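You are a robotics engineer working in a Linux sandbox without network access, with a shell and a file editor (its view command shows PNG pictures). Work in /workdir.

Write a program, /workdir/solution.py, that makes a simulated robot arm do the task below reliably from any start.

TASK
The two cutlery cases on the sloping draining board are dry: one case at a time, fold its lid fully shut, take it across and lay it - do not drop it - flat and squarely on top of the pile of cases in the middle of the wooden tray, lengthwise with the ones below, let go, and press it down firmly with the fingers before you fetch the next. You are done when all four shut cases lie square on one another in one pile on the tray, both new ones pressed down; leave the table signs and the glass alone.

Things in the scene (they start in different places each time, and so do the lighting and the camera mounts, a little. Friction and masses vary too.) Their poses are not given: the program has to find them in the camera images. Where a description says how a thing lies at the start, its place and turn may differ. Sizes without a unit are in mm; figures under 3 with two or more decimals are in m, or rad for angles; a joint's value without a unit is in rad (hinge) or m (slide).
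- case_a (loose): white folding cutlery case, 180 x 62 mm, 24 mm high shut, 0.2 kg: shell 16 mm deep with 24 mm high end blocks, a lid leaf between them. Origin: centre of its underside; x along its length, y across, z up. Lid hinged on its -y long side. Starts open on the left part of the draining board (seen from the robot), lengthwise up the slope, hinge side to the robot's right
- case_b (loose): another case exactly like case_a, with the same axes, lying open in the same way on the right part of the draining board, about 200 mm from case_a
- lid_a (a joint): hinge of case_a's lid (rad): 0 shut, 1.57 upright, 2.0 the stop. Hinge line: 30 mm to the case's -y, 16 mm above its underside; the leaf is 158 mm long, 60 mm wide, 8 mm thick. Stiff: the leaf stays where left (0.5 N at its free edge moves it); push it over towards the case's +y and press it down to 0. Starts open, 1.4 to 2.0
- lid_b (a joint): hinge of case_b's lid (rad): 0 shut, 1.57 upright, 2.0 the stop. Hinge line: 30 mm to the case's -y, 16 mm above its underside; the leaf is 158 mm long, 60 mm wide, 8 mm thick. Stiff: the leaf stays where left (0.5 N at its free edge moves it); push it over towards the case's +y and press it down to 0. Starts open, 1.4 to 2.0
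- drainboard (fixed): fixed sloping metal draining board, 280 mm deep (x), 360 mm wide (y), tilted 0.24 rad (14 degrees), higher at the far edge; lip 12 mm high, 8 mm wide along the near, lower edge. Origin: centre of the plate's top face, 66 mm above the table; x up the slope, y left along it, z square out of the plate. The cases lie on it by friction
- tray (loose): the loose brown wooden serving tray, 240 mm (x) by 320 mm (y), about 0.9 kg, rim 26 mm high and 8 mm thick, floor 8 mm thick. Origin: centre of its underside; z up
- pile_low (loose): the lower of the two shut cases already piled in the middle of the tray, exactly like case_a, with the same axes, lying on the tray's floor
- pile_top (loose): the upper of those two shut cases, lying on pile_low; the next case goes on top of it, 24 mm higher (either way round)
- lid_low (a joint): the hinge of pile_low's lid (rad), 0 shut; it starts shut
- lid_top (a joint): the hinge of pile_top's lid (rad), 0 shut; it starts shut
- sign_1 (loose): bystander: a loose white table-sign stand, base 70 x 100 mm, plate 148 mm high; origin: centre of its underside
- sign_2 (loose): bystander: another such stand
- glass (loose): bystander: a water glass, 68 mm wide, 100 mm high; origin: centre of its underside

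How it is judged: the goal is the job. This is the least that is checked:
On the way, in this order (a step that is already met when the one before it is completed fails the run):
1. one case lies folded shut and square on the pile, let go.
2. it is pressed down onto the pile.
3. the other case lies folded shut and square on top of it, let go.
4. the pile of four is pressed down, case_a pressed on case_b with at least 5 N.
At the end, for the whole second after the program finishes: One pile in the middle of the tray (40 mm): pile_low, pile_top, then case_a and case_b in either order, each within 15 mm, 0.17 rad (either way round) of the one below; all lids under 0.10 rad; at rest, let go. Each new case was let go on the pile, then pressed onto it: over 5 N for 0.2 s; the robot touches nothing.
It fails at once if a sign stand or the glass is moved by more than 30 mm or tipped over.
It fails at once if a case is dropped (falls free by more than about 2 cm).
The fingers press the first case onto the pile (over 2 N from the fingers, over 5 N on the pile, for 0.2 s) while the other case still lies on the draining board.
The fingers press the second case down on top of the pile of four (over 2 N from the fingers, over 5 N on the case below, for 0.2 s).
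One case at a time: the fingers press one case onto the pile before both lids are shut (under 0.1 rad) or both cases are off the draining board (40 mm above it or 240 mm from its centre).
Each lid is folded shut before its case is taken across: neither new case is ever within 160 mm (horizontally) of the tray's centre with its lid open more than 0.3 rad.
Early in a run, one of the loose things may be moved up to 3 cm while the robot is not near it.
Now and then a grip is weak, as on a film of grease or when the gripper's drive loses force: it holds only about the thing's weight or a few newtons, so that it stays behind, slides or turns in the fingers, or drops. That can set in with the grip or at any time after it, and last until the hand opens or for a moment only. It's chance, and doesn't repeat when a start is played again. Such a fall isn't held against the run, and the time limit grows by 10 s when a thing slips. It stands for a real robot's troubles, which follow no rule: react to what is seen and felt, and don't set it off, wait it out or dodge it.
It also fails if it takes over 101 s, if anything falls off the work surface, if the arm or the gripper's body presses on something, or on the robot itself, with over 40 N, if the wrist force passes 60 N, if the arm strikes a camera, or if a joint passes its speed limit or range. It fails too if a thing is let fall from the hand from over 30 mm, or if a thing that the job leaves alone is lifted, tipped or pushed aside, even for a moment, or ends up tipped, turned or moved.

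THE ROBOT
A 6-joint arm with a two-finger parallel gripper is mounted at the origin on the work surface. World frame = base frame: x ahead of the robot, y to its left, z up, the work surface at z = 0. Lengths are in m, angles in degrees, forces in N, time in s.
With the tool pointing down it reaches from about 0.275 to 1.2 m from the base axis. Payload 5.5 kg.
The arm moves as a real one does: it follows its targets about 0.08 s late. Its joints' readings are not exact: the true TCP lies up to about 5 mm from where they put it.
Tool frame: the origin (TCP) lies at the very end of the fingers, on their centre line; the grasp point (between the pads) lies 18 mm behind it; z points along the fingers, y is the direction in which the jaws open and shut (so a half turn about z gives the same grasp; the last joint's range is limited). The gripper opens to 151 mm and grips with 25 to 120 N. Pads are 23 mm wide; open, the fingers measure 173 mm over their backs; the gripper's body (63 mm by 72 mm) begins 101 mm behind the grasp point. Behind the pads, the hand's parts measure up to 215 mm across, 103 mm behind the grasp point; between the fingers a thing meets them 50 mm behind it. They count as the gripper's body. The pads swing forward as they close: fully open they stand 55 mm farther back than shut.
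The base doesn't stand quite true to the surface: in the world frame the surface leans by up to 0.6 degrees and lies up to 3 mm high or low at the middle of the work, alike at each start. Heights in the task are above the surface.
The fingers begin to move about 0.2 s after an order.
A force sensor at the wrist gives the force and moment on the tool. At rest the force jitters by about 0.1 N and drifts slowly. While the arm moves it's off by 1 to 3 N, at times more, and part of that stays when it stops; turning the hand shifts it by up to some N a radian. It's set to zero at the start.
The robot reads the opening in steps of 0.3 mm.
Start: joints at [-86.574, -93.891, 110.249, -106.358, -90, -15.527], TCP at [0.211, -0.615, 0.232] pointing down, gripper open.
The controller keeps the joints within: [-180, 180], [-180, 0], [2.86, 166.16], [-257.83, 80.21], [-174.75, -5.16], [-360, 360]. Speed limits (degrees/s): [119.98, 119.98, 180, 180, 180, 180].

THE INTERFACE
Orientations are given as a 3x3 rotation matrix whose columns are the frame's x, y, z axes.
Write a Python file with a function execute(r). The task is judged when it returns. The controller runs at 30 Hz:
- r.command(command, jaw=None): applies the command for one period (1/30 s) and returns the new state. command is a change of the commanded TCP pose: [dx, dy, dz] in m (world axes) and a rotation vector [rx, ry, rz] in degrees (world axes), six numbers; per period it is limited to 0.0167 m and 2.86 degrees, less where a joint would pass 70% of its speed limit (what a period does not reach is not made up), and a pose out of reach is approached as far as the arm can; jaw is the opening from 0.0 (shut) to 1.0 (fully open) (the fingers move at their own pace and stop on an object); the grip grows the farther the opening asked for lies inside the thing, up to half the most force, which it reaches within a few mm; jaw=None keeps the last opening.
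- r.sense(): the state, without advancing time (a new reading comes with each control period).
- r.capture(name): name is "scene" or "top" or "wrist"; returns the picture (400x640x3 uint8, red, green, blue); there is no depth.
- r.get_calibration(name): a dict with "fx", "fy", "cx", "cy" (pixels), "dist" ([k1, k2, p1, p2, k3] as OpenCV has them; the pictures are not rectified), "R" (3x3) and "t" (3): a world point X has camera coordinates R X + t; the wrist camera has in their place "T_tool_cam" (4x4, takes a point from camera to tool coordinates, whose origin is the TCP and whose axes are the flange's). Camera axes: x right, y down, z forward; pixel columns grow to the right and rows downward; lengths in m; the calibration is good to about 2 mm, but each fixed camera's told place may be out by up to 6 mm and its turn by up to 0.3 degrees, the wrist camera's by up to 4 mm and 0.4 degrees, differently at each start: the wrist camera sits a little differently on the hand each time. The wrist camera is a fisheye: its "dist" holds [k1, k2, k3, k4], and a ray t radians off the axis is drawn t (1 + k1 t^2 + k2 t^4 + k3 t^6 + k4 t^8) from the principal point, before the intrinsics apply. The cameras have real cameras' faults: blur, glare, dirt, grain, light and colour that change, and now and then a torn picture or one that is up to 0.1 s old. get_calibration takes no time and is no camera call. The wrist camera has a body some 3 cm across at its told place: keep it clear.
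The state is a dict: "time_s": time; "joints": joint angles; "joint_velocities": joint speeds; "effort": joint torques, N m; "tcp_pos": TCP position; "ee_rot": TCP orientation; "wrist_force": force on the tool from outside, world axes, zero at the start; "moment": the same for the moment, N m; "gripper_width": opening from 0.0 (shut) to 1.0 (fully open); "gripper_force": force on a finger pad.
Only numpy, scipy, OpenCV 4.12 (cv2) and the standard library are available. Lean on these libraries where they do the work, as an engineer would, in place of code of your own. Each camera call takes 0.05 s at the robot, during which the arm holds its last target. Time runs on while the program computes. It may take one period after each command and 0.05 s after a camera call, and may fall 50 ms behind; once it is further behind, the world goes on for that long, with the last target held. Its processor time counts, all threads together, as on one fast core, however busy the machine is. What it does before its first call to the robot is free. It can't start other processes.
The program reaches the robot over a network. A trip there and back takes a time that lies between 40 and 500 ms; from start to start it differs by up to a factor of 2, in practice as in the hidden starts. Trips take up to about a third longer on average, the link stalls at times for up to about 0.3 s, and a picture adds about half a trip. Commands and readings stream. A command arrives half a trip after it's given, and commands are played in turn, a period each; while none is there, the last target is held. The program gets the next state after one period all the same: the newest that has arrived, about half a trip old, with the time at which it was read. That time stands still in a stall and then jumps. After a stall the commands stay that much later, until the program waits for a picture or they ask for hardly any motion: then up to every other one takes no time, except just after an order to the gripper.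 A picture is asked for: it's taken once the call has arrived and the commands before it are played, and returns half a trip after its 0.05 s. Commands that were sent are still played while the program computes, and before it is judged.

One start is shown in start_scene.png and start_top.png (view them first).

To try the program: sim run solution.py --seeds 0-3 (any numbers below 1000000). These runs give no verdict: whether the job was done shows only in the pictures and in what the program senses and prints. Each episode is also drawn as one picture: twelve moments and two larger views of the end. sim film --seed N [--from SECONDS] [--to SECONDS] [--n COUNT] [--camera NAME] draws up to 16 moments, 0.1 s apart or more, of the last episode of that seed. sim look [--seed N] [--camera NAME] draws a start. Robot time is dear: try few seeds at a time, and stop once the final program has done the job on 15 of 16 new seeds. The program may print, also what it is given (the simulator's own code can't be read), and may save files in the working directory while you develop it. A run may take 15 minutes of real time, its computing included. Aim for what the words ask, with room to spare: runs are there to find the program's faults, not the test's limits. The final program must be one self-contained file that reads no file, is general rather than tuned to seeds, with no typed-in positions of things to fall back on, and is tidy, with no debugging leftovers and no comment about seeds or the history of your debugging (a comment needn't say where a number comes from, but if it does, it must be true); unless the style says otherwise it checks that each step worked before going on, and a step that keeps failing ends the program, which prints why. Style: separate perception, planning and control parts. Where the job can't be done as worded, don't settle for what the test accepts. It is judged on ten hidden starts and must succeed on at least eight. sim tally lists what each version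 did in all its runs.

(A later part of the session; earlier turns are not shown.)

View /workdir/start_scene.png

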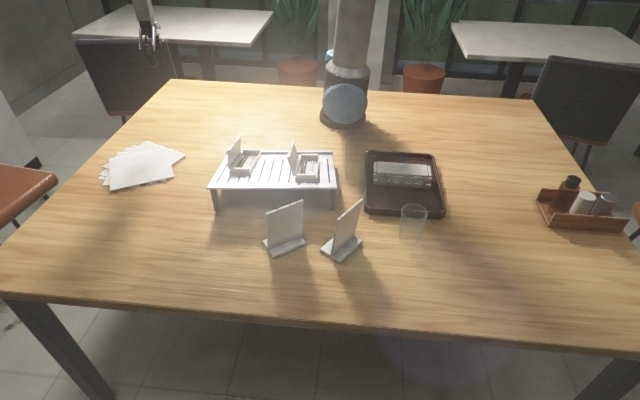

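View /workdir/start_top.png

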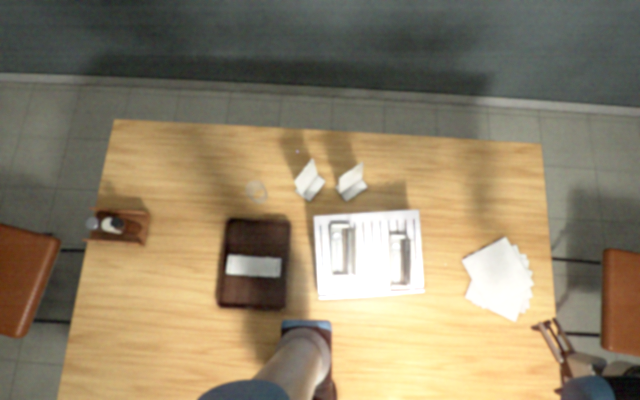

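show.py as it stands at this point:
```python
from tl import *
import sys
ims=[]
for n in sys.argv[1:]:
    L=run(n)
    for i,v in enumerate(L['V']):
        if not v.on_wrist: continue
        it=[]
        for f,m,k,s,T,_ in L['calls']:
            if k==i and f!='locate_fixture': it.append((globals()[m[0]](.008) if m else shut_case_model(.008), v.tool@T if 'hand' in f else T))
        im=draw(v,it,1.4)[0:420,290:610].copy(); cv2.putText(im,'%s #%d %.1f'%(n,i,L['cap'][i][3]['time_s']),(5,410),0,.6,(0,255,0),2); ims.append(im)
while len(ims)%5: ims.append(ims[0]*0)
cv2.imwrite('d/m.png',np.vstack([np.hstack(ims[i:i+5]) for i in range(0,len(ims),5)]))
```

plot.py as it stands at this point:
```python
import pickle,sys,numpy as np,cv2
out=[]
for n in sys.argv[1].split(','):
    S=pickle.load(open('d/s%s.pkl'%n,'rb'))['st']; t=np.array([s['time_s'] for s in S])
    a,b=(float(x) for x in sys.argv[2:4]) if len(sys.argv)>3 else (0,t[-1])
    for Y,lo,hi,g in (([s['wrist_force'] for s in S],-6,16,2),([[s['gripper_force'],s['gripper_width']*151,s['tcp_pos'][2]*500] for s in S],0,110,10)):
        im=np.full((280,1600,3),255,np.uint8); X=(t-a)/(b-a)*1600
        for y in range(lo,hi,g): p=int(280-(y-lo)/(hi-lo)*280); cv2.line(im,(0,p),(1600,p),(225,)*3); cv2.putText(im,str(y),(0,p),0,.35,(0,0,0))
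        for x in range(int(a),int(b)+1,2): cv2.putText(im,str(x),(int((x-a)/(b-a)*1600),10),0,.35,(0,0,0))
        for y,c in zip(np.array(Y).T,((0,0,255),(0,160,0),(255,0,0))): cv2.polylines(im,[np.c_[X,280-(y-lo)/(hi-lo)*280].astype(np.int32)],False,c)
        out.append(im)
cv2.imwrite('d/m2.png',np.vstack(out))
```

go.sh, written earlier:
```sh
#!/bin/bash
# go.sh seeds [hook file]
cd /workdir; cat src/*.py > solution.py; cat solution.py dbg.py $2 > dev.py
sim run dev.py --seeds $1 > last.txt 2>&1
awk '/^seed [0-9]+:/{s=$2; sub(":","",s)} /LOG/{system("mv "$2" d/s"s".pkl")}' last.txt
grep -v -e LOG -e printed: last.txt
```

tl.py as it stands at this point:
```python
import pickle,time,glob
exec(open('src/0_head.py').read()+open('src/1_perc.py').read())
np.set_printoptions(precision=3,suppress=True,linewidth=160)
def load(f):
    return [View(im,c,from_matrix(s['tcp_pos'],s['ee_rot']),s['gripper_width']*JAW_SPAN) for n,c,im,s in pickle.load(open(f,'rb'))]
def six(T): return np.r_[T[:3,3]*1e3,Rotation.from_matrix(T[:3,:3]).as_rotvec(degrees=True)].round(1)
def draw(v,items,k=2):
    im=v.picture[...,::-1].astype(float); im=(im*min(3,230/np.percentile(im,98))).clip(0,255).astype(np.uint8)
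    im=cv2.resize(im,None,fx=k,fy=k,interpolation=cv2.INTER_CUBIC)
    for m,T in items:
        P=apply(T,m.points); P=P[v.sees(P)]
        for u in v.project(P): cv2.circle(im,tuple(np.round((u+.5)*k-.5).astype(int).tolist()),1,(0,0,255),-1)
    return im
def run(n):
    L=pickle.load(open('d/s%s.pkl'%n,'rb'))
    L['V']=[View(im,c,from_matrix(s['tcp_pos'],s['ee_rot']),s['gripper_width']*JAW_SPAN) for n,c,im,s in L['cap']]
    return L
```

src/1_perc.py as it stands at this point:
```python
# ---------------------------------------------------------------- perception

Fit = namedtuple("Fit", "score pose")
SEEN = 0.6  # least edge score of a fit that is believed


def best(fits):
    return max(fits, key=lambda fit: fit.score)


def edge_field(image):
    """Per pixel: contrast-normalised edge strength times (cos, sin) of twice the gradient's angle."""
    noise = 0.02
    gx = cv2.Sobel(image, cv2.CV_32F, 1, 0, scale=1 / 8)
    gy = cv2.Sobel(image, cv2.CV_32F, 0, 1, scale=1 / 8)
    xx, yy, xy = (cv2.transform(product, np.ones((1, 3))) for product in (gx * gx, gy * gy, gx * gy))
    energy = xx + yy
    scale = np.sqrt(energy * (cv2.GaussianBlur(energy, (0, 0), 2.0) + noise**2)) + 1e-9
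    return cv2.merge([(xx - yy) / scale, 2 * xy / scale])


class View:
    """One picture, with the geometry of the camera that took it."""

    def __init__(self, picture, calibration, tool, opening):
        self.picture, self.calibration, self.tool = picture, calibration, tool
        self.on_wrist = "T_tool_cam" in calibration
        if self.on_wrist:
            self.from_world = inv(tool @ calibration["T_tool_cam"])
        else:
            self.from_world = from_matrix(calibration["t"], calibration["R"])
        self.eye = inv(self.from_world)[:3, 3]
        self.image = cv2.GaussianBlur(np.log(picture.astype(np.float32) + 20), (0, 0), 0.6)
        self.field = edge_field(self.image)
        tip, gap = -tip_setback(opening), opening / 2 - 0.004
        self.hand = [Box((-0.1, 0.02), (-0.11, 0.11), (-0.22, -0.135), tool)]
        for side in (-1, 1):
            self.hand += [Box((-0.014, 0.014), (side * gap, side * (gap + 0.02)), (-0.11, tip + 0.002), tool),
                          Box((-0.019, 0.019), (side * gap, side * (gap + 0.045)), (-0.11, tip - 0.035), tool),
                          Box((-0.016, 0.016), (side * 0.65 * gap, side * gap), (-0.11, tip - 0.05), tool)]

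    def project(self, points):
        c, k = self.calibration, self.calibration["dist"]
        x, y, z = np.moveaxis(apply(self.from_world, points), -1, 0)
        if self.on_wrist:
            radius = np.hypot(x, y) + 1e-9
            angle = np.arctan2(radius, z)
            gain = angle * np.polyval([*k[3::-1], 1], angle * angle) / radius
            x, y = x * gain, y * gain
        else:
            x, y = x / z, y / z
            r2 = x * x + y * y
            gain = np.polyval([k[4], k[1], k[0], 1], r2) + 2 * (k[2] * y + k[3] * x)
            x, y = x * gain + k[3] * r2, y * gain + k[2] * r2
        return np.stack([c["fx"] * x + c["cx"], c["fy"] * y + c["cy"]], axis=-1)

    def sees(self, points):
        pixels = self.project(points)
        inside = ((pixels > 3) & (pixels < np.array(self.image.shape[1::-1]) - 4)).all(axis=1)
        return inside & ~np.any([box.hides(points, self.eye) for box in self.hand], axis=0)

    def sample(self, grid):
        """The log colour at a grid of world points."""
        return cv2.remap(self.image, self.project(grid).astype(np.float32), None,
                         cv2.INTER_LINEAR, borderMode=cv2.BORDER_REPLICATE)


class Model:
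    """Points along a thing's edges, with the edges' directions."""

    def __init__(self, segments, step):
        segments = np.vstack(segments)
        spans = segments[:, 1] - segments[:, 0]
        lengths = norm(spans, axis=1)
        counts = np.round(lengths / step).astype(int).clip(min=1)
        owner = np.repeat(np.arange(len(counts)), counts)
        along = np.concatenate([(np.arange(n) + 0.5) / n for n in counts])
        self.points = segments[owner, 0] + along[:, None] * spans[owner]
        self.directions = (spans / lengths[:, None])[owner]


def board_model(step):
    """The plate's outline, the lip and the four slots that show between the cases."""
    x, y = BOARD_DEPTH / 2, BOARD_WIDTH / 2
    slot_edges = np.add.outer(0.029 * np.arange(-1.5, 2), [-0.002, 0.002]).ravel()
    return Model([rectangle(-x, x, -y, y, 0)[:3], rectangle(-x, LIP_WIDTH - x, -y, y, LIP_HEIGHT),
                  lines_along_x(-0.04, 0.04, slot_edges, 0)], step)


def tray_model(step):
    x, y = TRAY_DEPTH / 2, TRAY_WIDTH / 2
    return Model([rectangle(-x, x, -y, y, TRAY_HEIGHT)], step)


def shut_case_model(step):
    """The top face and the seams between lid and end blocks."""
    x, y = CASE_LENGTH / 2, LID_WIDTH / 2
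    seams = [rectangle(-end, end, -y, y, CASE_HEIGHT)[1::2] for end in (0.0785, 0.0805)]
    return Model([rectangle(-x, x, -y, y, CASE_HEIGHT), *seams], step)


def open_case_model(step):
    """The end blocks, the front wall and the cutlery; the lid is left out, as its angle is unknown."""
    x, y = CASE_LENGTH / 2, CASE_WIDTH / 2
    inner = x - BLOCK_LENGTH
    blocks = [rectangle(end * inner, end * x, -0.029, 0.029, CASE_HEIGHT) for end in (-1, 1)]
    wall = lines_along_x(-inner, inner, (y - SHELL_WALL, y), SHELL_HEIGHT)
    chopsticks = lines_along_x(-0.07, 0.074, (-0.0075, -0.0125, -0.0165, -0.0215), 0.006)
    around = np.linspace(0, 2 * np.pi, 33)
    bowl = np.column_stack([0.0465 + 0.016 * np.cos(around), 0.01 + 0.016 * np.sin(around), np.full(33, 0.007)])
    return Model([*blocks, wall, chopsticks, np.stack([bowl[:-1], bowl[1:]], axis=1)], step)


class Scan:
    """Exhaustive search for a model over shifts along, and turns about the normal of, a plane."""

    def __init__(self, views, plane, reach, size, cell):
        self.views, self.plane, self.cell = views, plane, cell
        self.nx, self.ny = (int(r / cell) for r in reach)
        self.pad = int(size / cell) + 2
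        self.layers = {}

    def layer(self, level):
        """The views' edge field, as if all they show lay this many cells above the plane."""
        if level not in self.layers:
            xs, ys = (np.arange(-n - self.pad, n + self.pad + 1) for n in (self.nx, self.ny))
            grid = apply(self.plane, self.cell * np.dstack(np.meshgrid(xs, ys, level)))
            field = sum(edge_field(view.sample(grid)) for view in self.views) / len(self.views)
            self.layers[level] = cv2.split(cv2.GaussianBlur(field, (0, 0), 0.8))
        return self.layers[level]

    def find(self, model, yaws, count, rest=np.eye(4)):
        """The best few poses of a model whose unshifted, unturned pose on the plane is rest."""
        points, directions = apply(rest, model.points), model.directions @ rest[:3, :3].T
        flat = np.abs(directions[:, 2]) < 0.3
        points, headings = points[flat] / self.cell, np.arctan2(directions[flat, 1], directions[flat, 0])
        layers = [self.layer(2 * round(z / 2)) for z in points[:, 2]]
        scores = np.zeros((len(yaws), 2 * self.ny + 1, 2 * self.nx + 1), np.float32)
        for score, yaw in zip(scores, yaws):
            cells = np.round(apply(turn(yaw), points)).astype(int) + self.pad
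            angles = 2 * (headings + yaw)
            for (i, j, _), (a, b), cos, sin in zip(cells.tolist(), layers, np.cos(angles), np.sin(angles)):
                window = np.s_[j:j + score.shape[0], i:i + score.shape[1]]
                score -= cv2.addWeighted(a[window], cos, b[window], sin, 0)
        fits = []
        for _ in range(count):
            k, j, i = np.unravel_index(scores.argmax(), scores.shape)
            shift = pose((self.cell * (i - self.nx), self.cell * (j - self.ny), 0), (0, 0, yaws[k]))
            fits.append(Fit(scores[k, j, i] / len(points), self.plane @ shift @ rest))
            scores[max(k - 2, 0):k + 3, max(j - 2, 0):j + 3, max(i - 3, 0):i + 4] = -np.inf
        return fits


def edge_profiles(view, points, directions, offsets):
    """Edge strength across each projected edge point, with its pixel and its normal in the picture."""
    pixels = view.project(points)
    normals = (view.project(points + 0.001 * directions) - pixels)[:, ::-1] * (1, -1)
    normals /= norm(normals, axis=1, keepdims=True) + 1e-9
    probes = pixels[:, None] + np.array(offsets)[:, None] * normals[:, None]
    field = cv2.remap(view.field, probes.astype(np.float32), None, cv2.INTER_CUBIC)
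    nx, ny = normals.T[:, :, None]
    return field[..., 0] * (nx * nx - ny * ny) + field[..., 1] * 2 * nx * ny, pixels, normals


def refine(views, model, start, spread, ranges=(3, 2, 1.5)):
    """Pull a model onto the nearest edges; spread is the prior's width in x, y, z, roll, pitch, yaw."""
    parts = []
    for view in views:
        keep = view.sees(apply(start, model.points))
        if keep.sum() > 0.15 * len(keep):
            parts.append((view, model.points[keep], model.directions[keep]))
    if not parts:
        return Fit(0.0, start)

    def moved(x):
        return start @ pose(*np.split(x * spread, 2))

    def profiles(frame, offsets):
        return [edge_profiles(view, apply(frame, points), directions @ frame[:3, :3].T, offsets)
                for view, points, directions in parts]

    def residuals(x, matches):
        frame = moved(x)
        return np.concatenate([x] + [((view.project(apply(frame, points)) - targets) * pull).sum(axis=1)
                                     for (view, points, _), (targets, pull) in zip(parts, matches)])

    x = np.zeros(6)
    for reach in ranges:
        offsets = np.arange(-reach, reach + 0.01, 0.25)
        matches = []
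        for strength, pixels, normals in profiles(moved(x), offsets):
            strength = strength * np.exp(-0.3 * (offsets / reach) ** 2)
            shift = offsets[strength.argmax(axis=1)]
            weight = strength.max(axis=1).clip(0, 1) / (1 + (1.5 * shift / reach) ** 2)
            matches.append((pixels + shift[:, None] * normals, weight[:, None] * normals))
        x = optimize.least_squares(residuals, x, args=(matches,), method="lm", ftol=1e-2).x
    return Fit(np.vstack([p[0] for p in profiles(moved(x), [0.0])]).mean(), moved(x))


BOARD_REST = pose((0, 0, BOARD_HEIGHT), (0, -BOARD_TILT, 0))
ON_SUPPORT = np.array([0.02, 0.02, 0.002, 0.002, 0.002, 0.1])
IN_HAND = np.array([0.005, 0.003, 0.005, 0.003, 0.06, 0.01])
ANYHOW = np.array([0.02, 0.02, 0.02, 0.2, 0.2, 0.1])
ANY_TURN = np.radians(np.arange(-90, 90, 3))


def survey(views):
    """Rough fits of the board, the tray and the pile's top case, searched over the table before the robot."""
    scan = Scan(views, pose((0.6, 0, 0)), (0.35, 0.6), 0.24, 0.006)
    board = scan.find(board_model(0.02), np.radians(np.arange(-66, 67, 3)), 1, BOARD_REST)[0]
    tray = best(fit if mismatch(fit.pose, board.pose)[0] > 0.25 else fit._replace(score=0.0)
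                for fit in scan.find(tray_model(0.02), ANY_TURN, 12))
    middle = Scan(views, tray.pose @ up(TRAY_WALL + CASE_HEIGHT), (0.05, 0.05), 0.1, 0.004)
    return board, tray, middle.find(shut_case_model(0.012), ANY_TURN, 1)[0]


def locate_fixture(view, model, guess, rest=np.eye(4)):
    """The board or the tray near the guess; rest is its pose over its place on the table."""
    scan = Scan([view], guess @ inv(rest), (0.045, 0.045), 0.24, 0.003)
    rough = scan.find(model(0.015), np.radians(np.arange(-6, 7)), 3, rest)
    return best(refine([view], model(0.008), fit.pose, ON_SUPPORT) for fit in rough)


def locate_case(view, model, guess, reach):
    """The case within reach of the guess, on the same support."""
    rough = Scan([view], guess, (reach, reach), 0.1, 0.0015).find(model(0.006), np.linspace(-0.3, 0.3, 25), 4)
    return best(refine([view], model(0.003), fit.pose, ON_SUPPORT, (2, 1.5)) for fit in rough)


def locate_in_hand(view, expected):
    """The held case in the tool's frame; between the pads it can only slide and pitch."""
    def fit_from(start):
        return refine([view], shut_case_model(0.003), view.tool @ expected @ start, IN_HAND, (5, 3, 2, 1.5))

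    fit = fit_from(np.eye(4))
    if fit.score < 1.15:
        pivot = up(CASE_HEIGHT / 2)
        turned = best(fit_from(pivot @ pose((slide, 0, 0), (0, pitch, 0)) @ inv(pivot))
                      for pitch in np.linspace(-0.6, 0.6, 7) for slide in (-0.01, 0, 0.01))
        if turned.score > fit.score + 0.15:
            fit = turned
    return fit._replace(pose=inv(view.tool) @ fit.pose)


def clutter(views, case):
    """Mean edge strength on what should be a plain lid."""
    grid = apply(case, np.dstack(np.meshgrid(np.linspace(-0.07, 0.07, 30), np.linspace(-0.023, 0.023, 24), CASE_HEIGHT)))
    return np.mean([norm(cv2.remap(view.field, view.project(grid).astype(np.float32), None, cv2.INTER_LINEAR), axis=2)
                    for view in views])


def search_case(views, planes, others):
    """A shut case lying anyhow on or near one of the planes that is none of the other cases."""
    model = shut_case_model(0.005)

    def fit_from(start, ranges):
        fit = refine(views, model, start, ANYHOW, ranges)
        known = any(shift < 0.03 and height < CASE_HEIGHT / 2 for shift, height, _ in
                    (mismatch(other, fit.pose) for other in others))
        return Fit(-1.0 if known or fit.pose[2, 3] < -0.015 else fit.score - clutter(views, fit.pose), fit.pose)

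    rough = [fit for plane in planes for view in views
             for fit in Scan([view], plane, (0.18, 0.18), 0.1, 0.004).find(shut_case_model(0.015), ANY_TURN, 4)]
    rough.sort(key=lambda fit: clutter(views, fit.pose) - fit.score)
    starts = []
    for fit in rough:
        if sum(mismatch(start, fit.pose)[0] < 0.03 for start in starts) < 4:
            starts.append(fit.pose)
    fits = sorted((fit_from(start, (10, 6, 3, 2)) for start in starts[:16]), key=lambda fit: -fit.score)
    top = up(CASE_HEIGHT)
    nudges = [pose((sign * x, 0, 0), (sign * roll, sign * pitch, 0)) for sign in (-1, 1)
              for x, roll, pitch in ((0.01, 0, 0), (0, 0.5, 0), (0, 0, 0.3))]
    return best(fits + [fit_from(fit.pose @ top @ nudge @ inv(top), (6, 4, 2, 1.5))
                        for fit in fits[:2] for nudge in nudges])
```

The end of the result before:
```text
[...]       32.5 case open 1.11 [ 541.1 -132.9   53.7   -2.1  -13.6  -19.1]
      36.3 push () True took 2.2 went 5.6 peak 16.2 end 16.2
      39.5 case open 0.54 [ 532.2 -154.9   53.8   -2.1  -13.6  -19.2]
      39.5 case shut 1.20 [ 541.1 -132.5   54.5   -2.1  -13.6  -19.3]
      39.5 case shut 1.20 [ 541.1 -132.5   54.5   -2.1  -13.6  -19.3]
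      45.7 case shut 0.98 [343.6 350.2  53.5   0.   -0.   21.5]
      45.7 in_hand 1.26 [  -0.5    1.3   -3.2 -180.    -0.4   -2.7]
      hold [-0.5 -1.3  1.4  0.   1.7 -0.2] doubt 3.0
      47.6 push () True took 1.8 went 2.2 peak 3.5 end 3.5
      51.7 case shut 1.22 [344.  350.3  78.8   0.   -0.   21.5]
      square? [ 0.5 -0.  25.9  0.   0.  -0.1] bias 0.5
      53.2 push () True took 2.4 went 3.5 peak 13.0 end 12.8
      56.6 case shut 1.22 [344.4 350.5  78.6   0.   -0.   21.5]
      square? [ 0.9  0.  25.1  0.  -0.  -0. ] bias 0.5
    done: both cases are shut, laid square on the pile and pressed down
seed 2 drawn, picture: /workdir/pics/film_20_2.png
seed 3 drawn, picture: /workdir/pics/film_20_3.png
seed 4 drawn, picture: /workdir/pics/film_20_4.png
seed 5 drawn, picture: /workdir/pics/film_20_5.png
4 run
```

```bash
cd /workdir; cat > hook.tpl <<'E'

_H={'t0':None,'n':0,'was':False}
def HOOK(c,j):
    g=abs(j-SQUEEZE/JAW_SPAN)<1e-6
    if g and not _H['was']: _H['t0']=_now(); _H['n']+=1
    _H['was']=g
    d=DROPS.get(_H['n'])
    if g and d is not None and d<_now()-_H['t0']<d+.2: return .068/JAW_SPAN
    return j
E
cat > drop.sh <<'E'
#!/bin/bash
# drop.sh seed '{grip number: seconds}'
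cd /workdir; (cat hook.tpl; echo "DROPS=$2") > hook.py; ./go.sh $1 hook.py | sed 's/_case_model//; s/locate_//' | grep -v -e 'case open' -e ' run$' -e survey -e in_hand
E
chmod +x drop.sh; ./drop.sh 6 '{1:3.2,3:0.6}'; ./drop.sh 7 '{1:2.7,3:5.3}'
```

```text
seed 6: ran (80.53 s, 4.17 s of it while the program computed)
  peaks (forces smoothed over 0.04 s; joint_speed as a share of its limit): {'wrist_N': 44.06, 'joint_speed': 0.47}
      3.3 fixture board_model 1.30 [ 587.7 -282.4   63.8   -2.9  -13.5  -23.2]
      7.8 push () True took 2.9 went 10.8 peak 18.3 end 18.3
      11.6 case shut 1.10 [ 522.5 -353.4   53.7   -3.4  -13.4  -19.3]
      11.6 case shut 1.10 [ 522.5 -353.4   53.7   -3.4  -13.4  -19.3]
    the case slipped at 17.7 s; looking for it
      21.0 search_case 0.56 [523.3 461.9  25.6   6.1   7.6 -15.7]
      23.7 search_case 0.56 [513.3 462.5  33.1  -1.2   0.5 -16.5]
      26.8 search_case 0.61 [532.8 457.7  26.2   3.3   6.4 -15.7]
      26.8 fixture tray_model 1.04 [565.5 332.1  -1.4   0.   -0.  -11. ]
      square? [-75.5 100.8  -5.9   3.3   7.1  -3.7] bias -1.3
      33.4 case shut 1.18 [576.9 343.6  32.5  -0.    0.  -12.7]
      hold [ 0.6 -1.9 -2.7  0.   0.2  0.1] doubt 5.7
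      37.6 push () True took 0.4 went 0.2 peak 4.8 end 4.8
      40.3 case shut 0.91 [580.8 342.9  65.8   0.   -0.  -12.8]
      square? [ 4.   0.2 27.9  0.  -0.  -0.1] bias -1.3
      41.8 push () True took 3.2 went 8.5 peak 12.2 end 12.2
      45.9 case shut 0.87 [583.1 342.5  64.2   0.   -0.  -12.8]
      square? [ 6.3  0.3 31.7  0.  -0.  -0.1] bias -1.3
      53.1 push () True took 2.6 went 9.5 peak 17.1 end 17.1
      56.7 case shut 1.07 [ 625.5 -205.    63.2   -3.5  -13.4  -18.8]
      56.7 case shut 1.07 [ 625.5 -205.    63.2   -3.5  -13.4  -18.8]
    the case slipped at 59.7 s; looking for it
      62.9 search_case 0.81 [ 618.8 -200.8   62.7   -0.7  -16.   -17.4]
      62.9 fixture tray_model 1.20 [555.6 321.2  -3.8  -0.   -0.  -11.1]
      square? [ 154.7 -521.7   -2.5    1.5  -15.9   -4.7] bias -1.3
      71.5 case shut 1.01 [560.9 350.2  67.6  -0.    0.  -12.7]
      72.2 case shut 1.06 [561.9 350.9  69.8  -0.   -0.  -12.7]
      hold [ 0.7 -1.5 -0.3  0.   2.  -0.1] doubt 3.3
      76.2 push () True took 0.4 went 0.1 peak 3.3 end 3.3
      78.9 case shut 1.00 [561.6 350.8  81.4   0.   -0.  -12.6]
      square? [-0.3 -0.1 11.1  0.  -0.   0. ] bias -1.3
    stopped: the case lies where the fingers have no room to take it
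seed 6 drawn, picture: /workdir/pics/film_21_6.png
seed 7: ran (68.78 s, 1.38 s of it while the program computed)
  peaks (forces smoothed over 0.04 s; joint_speed as a share of its limit): {'wrist_N': 49.85, 'joint_speed': 0.6}
      2.6 fixture board_model 1.27 [ 427.6 -226.9   62.2   -0.9  -13.7   -7.5]
      7.3 push () True took 3.4 went 10.9 peak 15.0 end 15.0
      11.8 case shut 1.05 [ 395.9 -327.9   56.    -1.1  -13.7   -6.7]
      11.8 case shut 1.05 [ 395.9 -327.9   56.    -1.1  -13.7   -6.7]
    the case slipped at 17.1 s; looking for it
      20.4 search_case 1.01 [370.  178.3  14.8   2.4 -12.2  80.5]
      20.4 fixture tray_model 1.24 [561.3 252.1  -4.8   0.    0.   39.9]
      square? [-190.7   80.7  -18.    -2.4  -11.2   32.9] bias -0.2
      28.4 case shut 1.17 [558.3 259.   31.1  -0.   -0.   48.4]
      hold [ 0.3  0.9 -1.4  0.   2.3  0.2] doubt 4.4
      30.3 push () True took 1.4 went 1.4 peak 1.8 end 1.8
      34.0 case shut 1.28 [557.7 259.   57.2   0.   -0.   48.6]
      square? [-0.4  0.5 28.6  0.  -0.   0.3] bias -0.2
      35.5 push () True took 3.3 went 8.2 peak 12.8 end 12.8
      39.7 case shut 1.22 [557.7 258.7  58.1   0.   -0.   48.6]
      square? [-0.6  0.2 27.   0.  -0.   0.2] bias -0.2
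      46.3 push () True took 2.7 went 8.3 peak 18.4 end 18.4
      50.0 case shut 1.15 [ 451.9 -134.7   64.8   -0.6  -13.8  -10.3]
      50.0 case shut 1.15 [ 451.9 -134.7   64.8   -0.6  -13.8  -10.3]
      55.5 case shut 1.21 [557.9 258.9  54.9   0.   -0.   48.7]
      hold [ 0.1  0.6  1.6  0.   1.4 -0.1] doubt 3.0
      59.5 push () True took 0.5 went 0.1 peak 7.8 end 7.8
      62.5 case shut 1.28 [556.1 257.6  80.2   0.   -0.   47.9]
      square? [-2.2  0.5 24.6  0.  -0.  -0.8] bias -1.3
      64.0 push () True took 2.2 went 4.1 peak 12.8 end 12.8
      67.1 case shut 1.30 [556.4 257.6  80.1   0.   -0.   48. ]
      square? [-2.   0.3 25.2  0.  -0.  -0.7] bias -1.3
    done: both cases are shut, laid square on the pile and pressed down
seed 7 drawn, picture: /workdir/pics/film_22_7.png
```

```bash
cd /workdir; cp d/s6.pkl d/s6x.pkl; cp d/s7.pkl d/s7x.pkl; python3 show.py 6; python3 plot.py 6,7 10 80
```

View /workdir/d/m.png

View /workdir/d/m2.png

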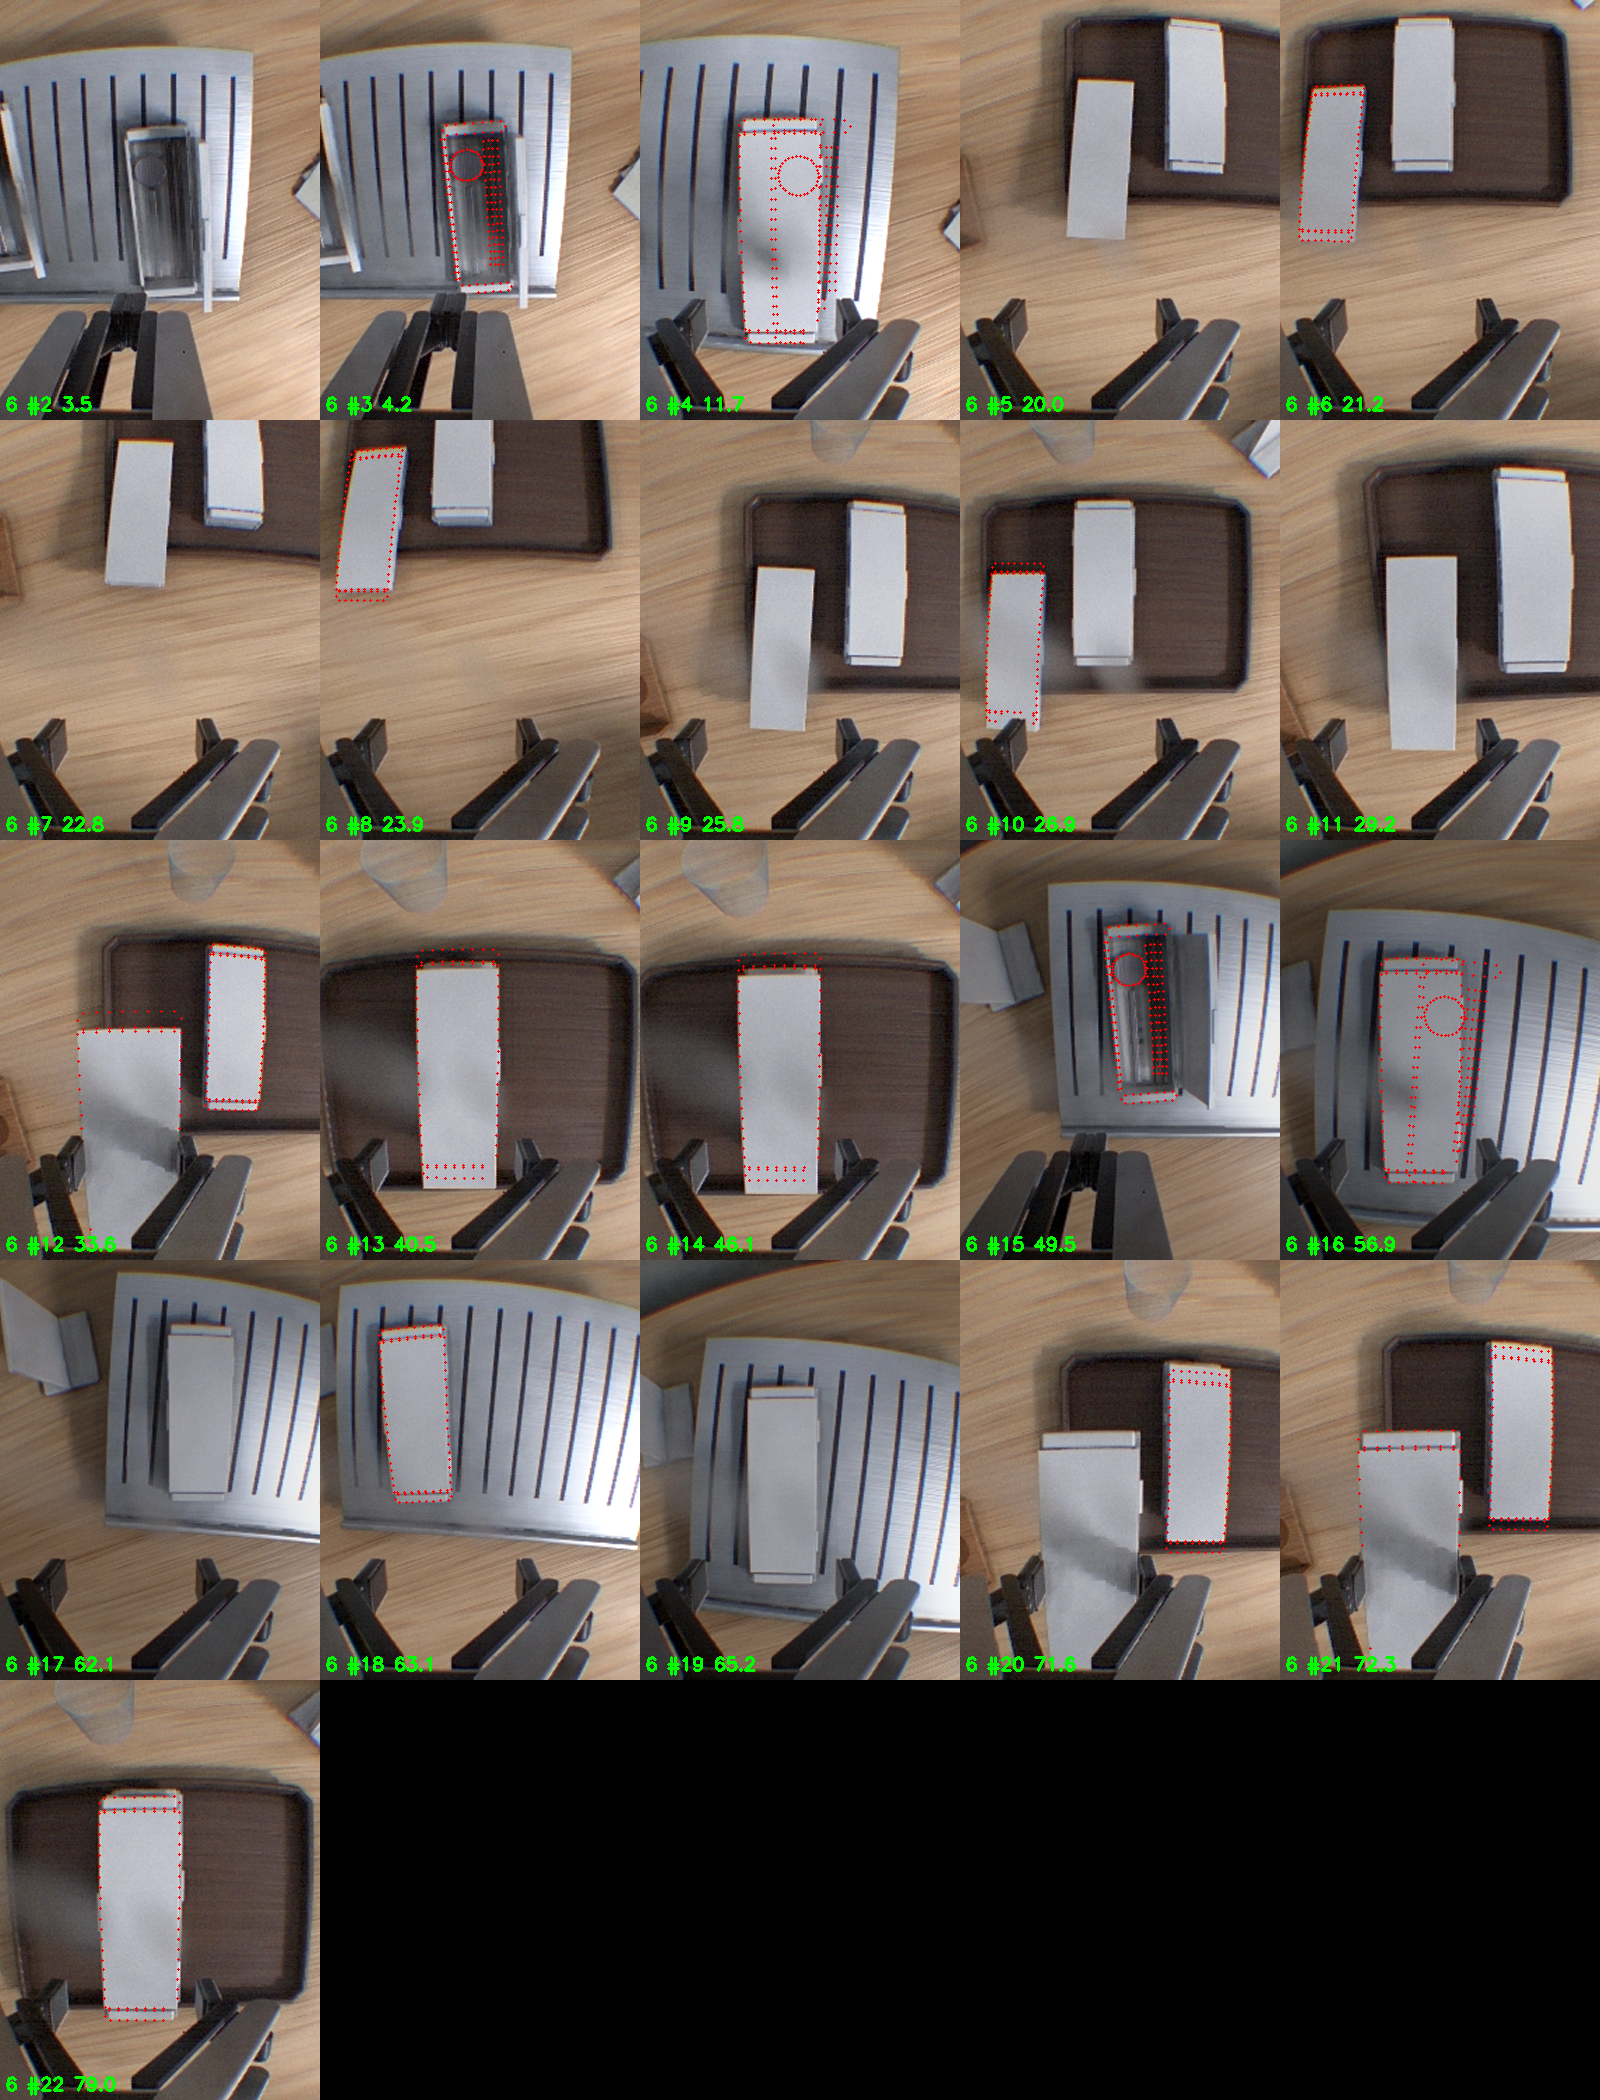

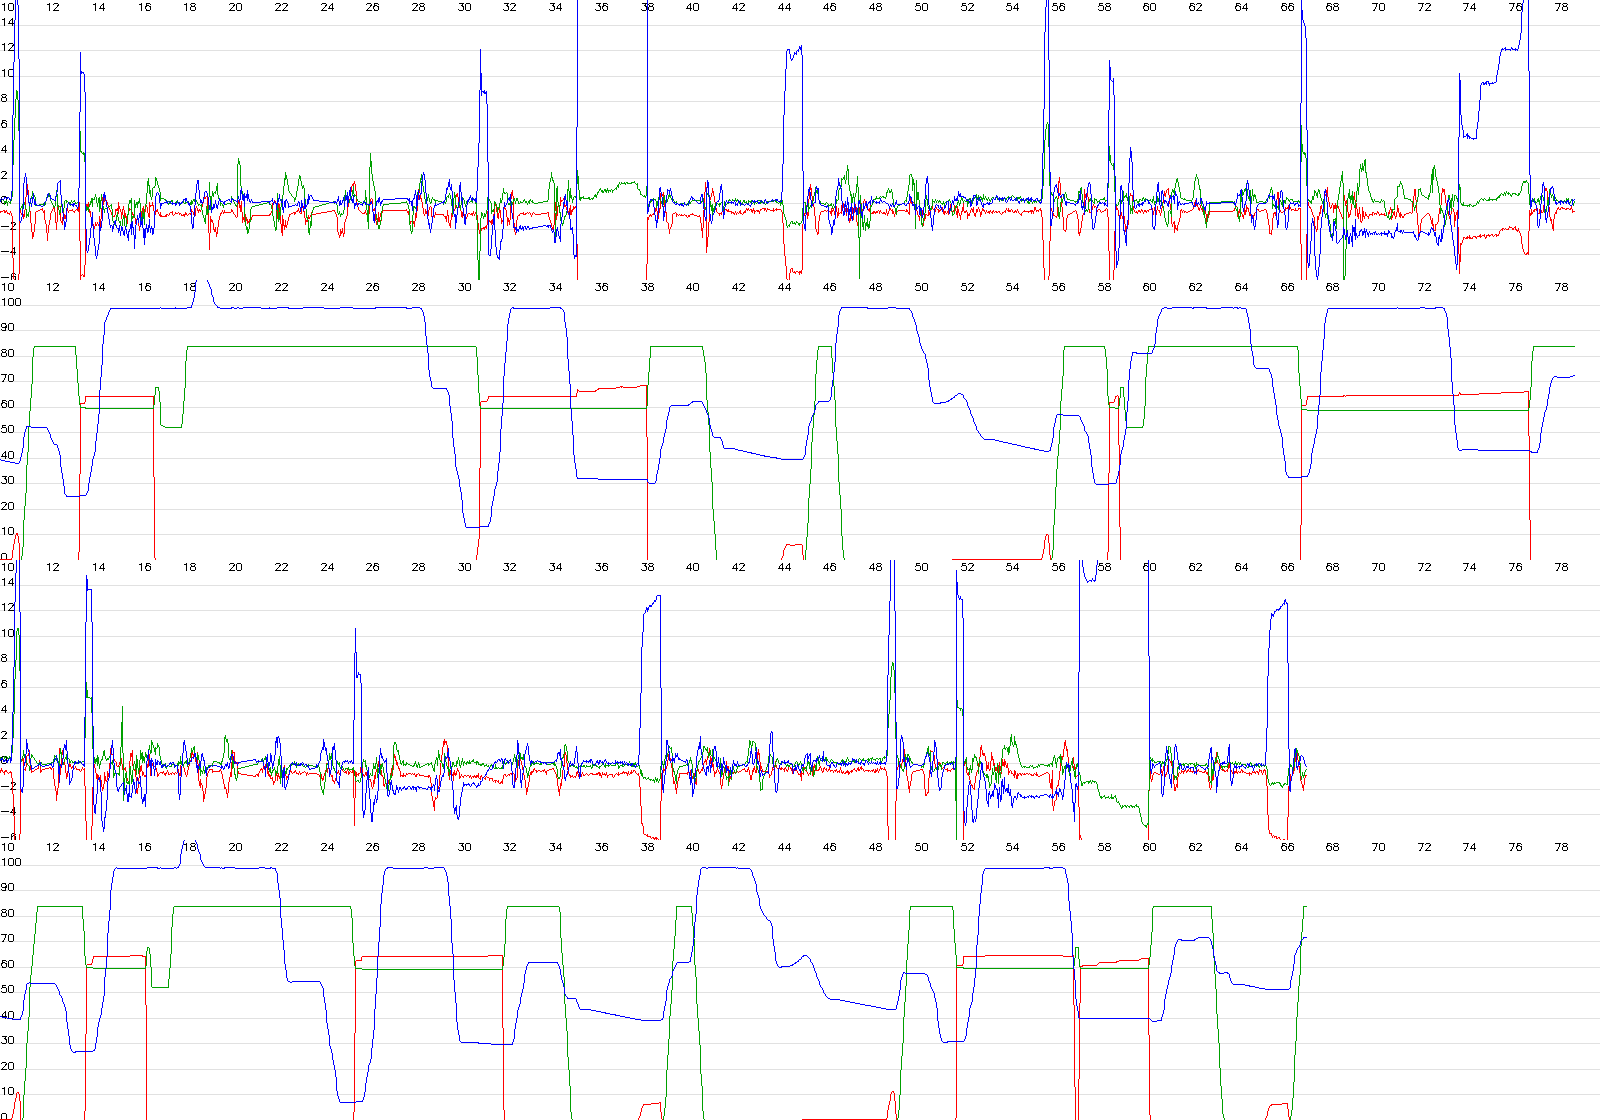

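```bash
cd /workdir; python3 - <<'E'
s=open('src/1_perc.py').read()
s=s.replace('''    """Points along a thing's edges, with the edges' directions."""

    def __init__(self, segments, step):''','''    """Points along a thing's edges, with the edges' directions and, if it matters, the side they show from."""

    def __init__(self, segments, step, sides=None):''')
s=s.replace('''(spans / lengths[:, None])[owner]
''','''(spans / lengths[:, None])[owner]
        self.sides = np.zeros_like(self.points) if sides is None else sides[owner]
''')
a=s.index("def shut_case_model"); b=s.index("def open_case_model")
s=s[:a]+'''def seam_model(step):
    """Both edges of the gaps between a shut lid and the end blocks."""
    return Model([rectangle(-x, x, -0.029, 0.029, CASE_HEIGHT)[1::2] for x in (0.0785, 0.0805)], step)


def shut_case_model(step):
    """The tops of the lid and of the end blocks."""
    blocks = [rectangle(end * 0.0805, end * CASE_LENGTH / 2, -0.029, 0.029, CASE_HEIGHT) for end in (-1, 1)]
    return Model([rectangle(-0.0785, 0.0785, -LID_WIDTH / 2, LID_WIDTH / 2, CASE_HEIGHT),
                  *(block[1::2] for block in blocks)], step)


def plain_case_model(step):
    """The outline of a case's upper face, whichever way up it lies."""
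    x, y = CASE_LENGTH / 2, CASE_WIDTH / 2
    return Model([rectangle(-x, x, -y, y, CASE_HEIGHT)], step)


def silhouette_model(step):
    """A case's outline from any side: the lower edge of the walls that show, the upper edge of the others."""
    x, y = CASE_LENGTH / 2, (CASE_WIDTH + LID_WIDTH) / 4
    walls = np.array([(0, -1, 0), (1, 0, 0), (0, 1, 0), (-1, 0, 0)])
    return Model([rectangle(-x, x, -y, y, z) for z in (0, CASE_HEIGHT)], step, np.vstack([walls, -walls]))


'''+s[b:]
s=s.replace('''        keep = view.sees(apply(start, model.points))
        if keep.sum() > 0.15 * len(keep):''','''        showing = ((apply(inv(start), view.eye) - model.points) * model.sides).sum(axis=1) >= 0
        keep = showing & view.sees(apply(start, model.points))
        if keep.sum() > 0.15 * showing.sum():''')
s=s.replace("model = shut_case_model(0.005)","model = silhouette_model(0.005)").replace("find(shut_case_model(0.015), ANY_TURN, 4)","find(plain_case_model(0.012), ANY_TURN, 4)")
s=s.replace("def locate_in_hand(view, expected):","def locate_in_hand(view, model, expected):").replace("refine([view], shut_case_model(0.003), view.tool","refine([view], model(0.003), view.tool")
open('src/1_perc.py','w').write(s)
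E
cat > t5.py <<'E'
from tl import *
import sys
ims=[]
for n in sys.argv[1:]:
    L=run(n); V=L['V']; C=L['calls']; board=C[0][4]; pile=[c[4] for c in C if c[0]=='locate_case' and c[5][1]==.05]
    pile=pile[0] if pile else survey(V[:2])[2].pose
    for c in C:
        if c[0]!='search_case': continue
        k=c[2]; vs=V[k-1:k+1]; spot=pose((*apply(vs[0].tool,(.12,.06,0))[:2],0),(0,0,yaw_of(vs[0].tool)))
        ob=board@pose(apply(inv(board),spot[:3,3])*(1,1,0)); t=time.time()
        f=search_case(vs,[spot@up(.005),spot@up(.03),spot@up(.055),ob],[pile,pile@up(.024)]); t=time.time()-t
        g=refine(V[k-1:k+2],silhouette_model(.003),f.pose,ANYHOW)
        h=refine(V[k+1:k+2],shut_case_model(.003),g.pose,ANYHOW)
        h2=refine(V[k-1:k+2],shut_case_model(.003),g.pose,ANYHOW,(1.5,1))
        sm=refine(V[k+1:k+2],seam_model(.003),g.pose,ON_SUPPORT/10,(1.5,))
        print(n,k,'%.2f %.2f s'%(f.score,t),six(f.pose),'clut %.2f seam %.2f'%(clutter(vs,f.pose),sm.score)); 
        for x in (g,h,h2): print('            %.2f'%x.score,six(x.pose))
        ims.append(np.vstack([draw(v,[(plain_case_model(.008),g.pose)],1.4)[0:400,270:630] for v in V[k-1:k+2]]))
cv2.imwrite('d/m.png',np.hstack(ims))
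E
python3 t5.py 6x 7x
```

View /workdir/d/m.png

```text
6x 6 1.31 0.99 s [522.6 459.5  24.9  -6.    9.  -14.8] clut 0.23 seam 0.04
            1.54 [522.9 459.8  24.5  -5.4   8.8 -14.9]
            1.02 [517.7 462.3  38.3   2.4  10.1 -15.3]
            0.72 [523.2 461.6  23.9   0.3   8.  -15.2]
6x 8 1.30 0.90 s [523.  460.3  24.5  -4.4   8.9 -14.9] clut 0.21 seam -0.04
            1.45 [522.9 459.8  25.5  -4.    9.3 -14.8]
            0.98 [525.  460.   33.4   0.8  -4.2 -15.9]
            0.74 [523.3 461.6  24.7   1.5   8.2 -15.2]
6x 10 1.32 0.91 s [522.7 458.7  25.6  -6.7   7.9 -15. ] clut 0.24 seam 0.04
            1.58 [523.1 458.8  25.4  -5.1   7.5 -15.1]
            1.01 [525.5 459.8  31.9   2.6   0.6 -16.1]
            0.77 [523.7 461.   24.3   1.3   7.2 -15.3]
6x 18 1.03 1.19 s [ 618.4 -201.5   63.3   -3.9  -14.2  -17.9] clut 0.21 seam 1.06
            1.26 [ 618.1 -201.6   62.5   -4.1  -13.8  -17.9]
            1.27 [ 618.  -200.6   64.    -0.8  -16.7  -17.7]
            1.14 [ 618.3 -200.9   63.    -1.9  -14.8  -17.7]
7x 6 1.26 0.97 s [370.5 177.8  15.7  12.7   2.7 -98.7] clut 0.17 seam 0.98
            1.40 [370.1 178.   13.2  12.    1.6 -98.6]
            1.34 [369.1 178.4  13.7  11.8   3.8 -98.4]
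            1.26 [369.8 178.2  13.8  12.    2.  -98.5]
```

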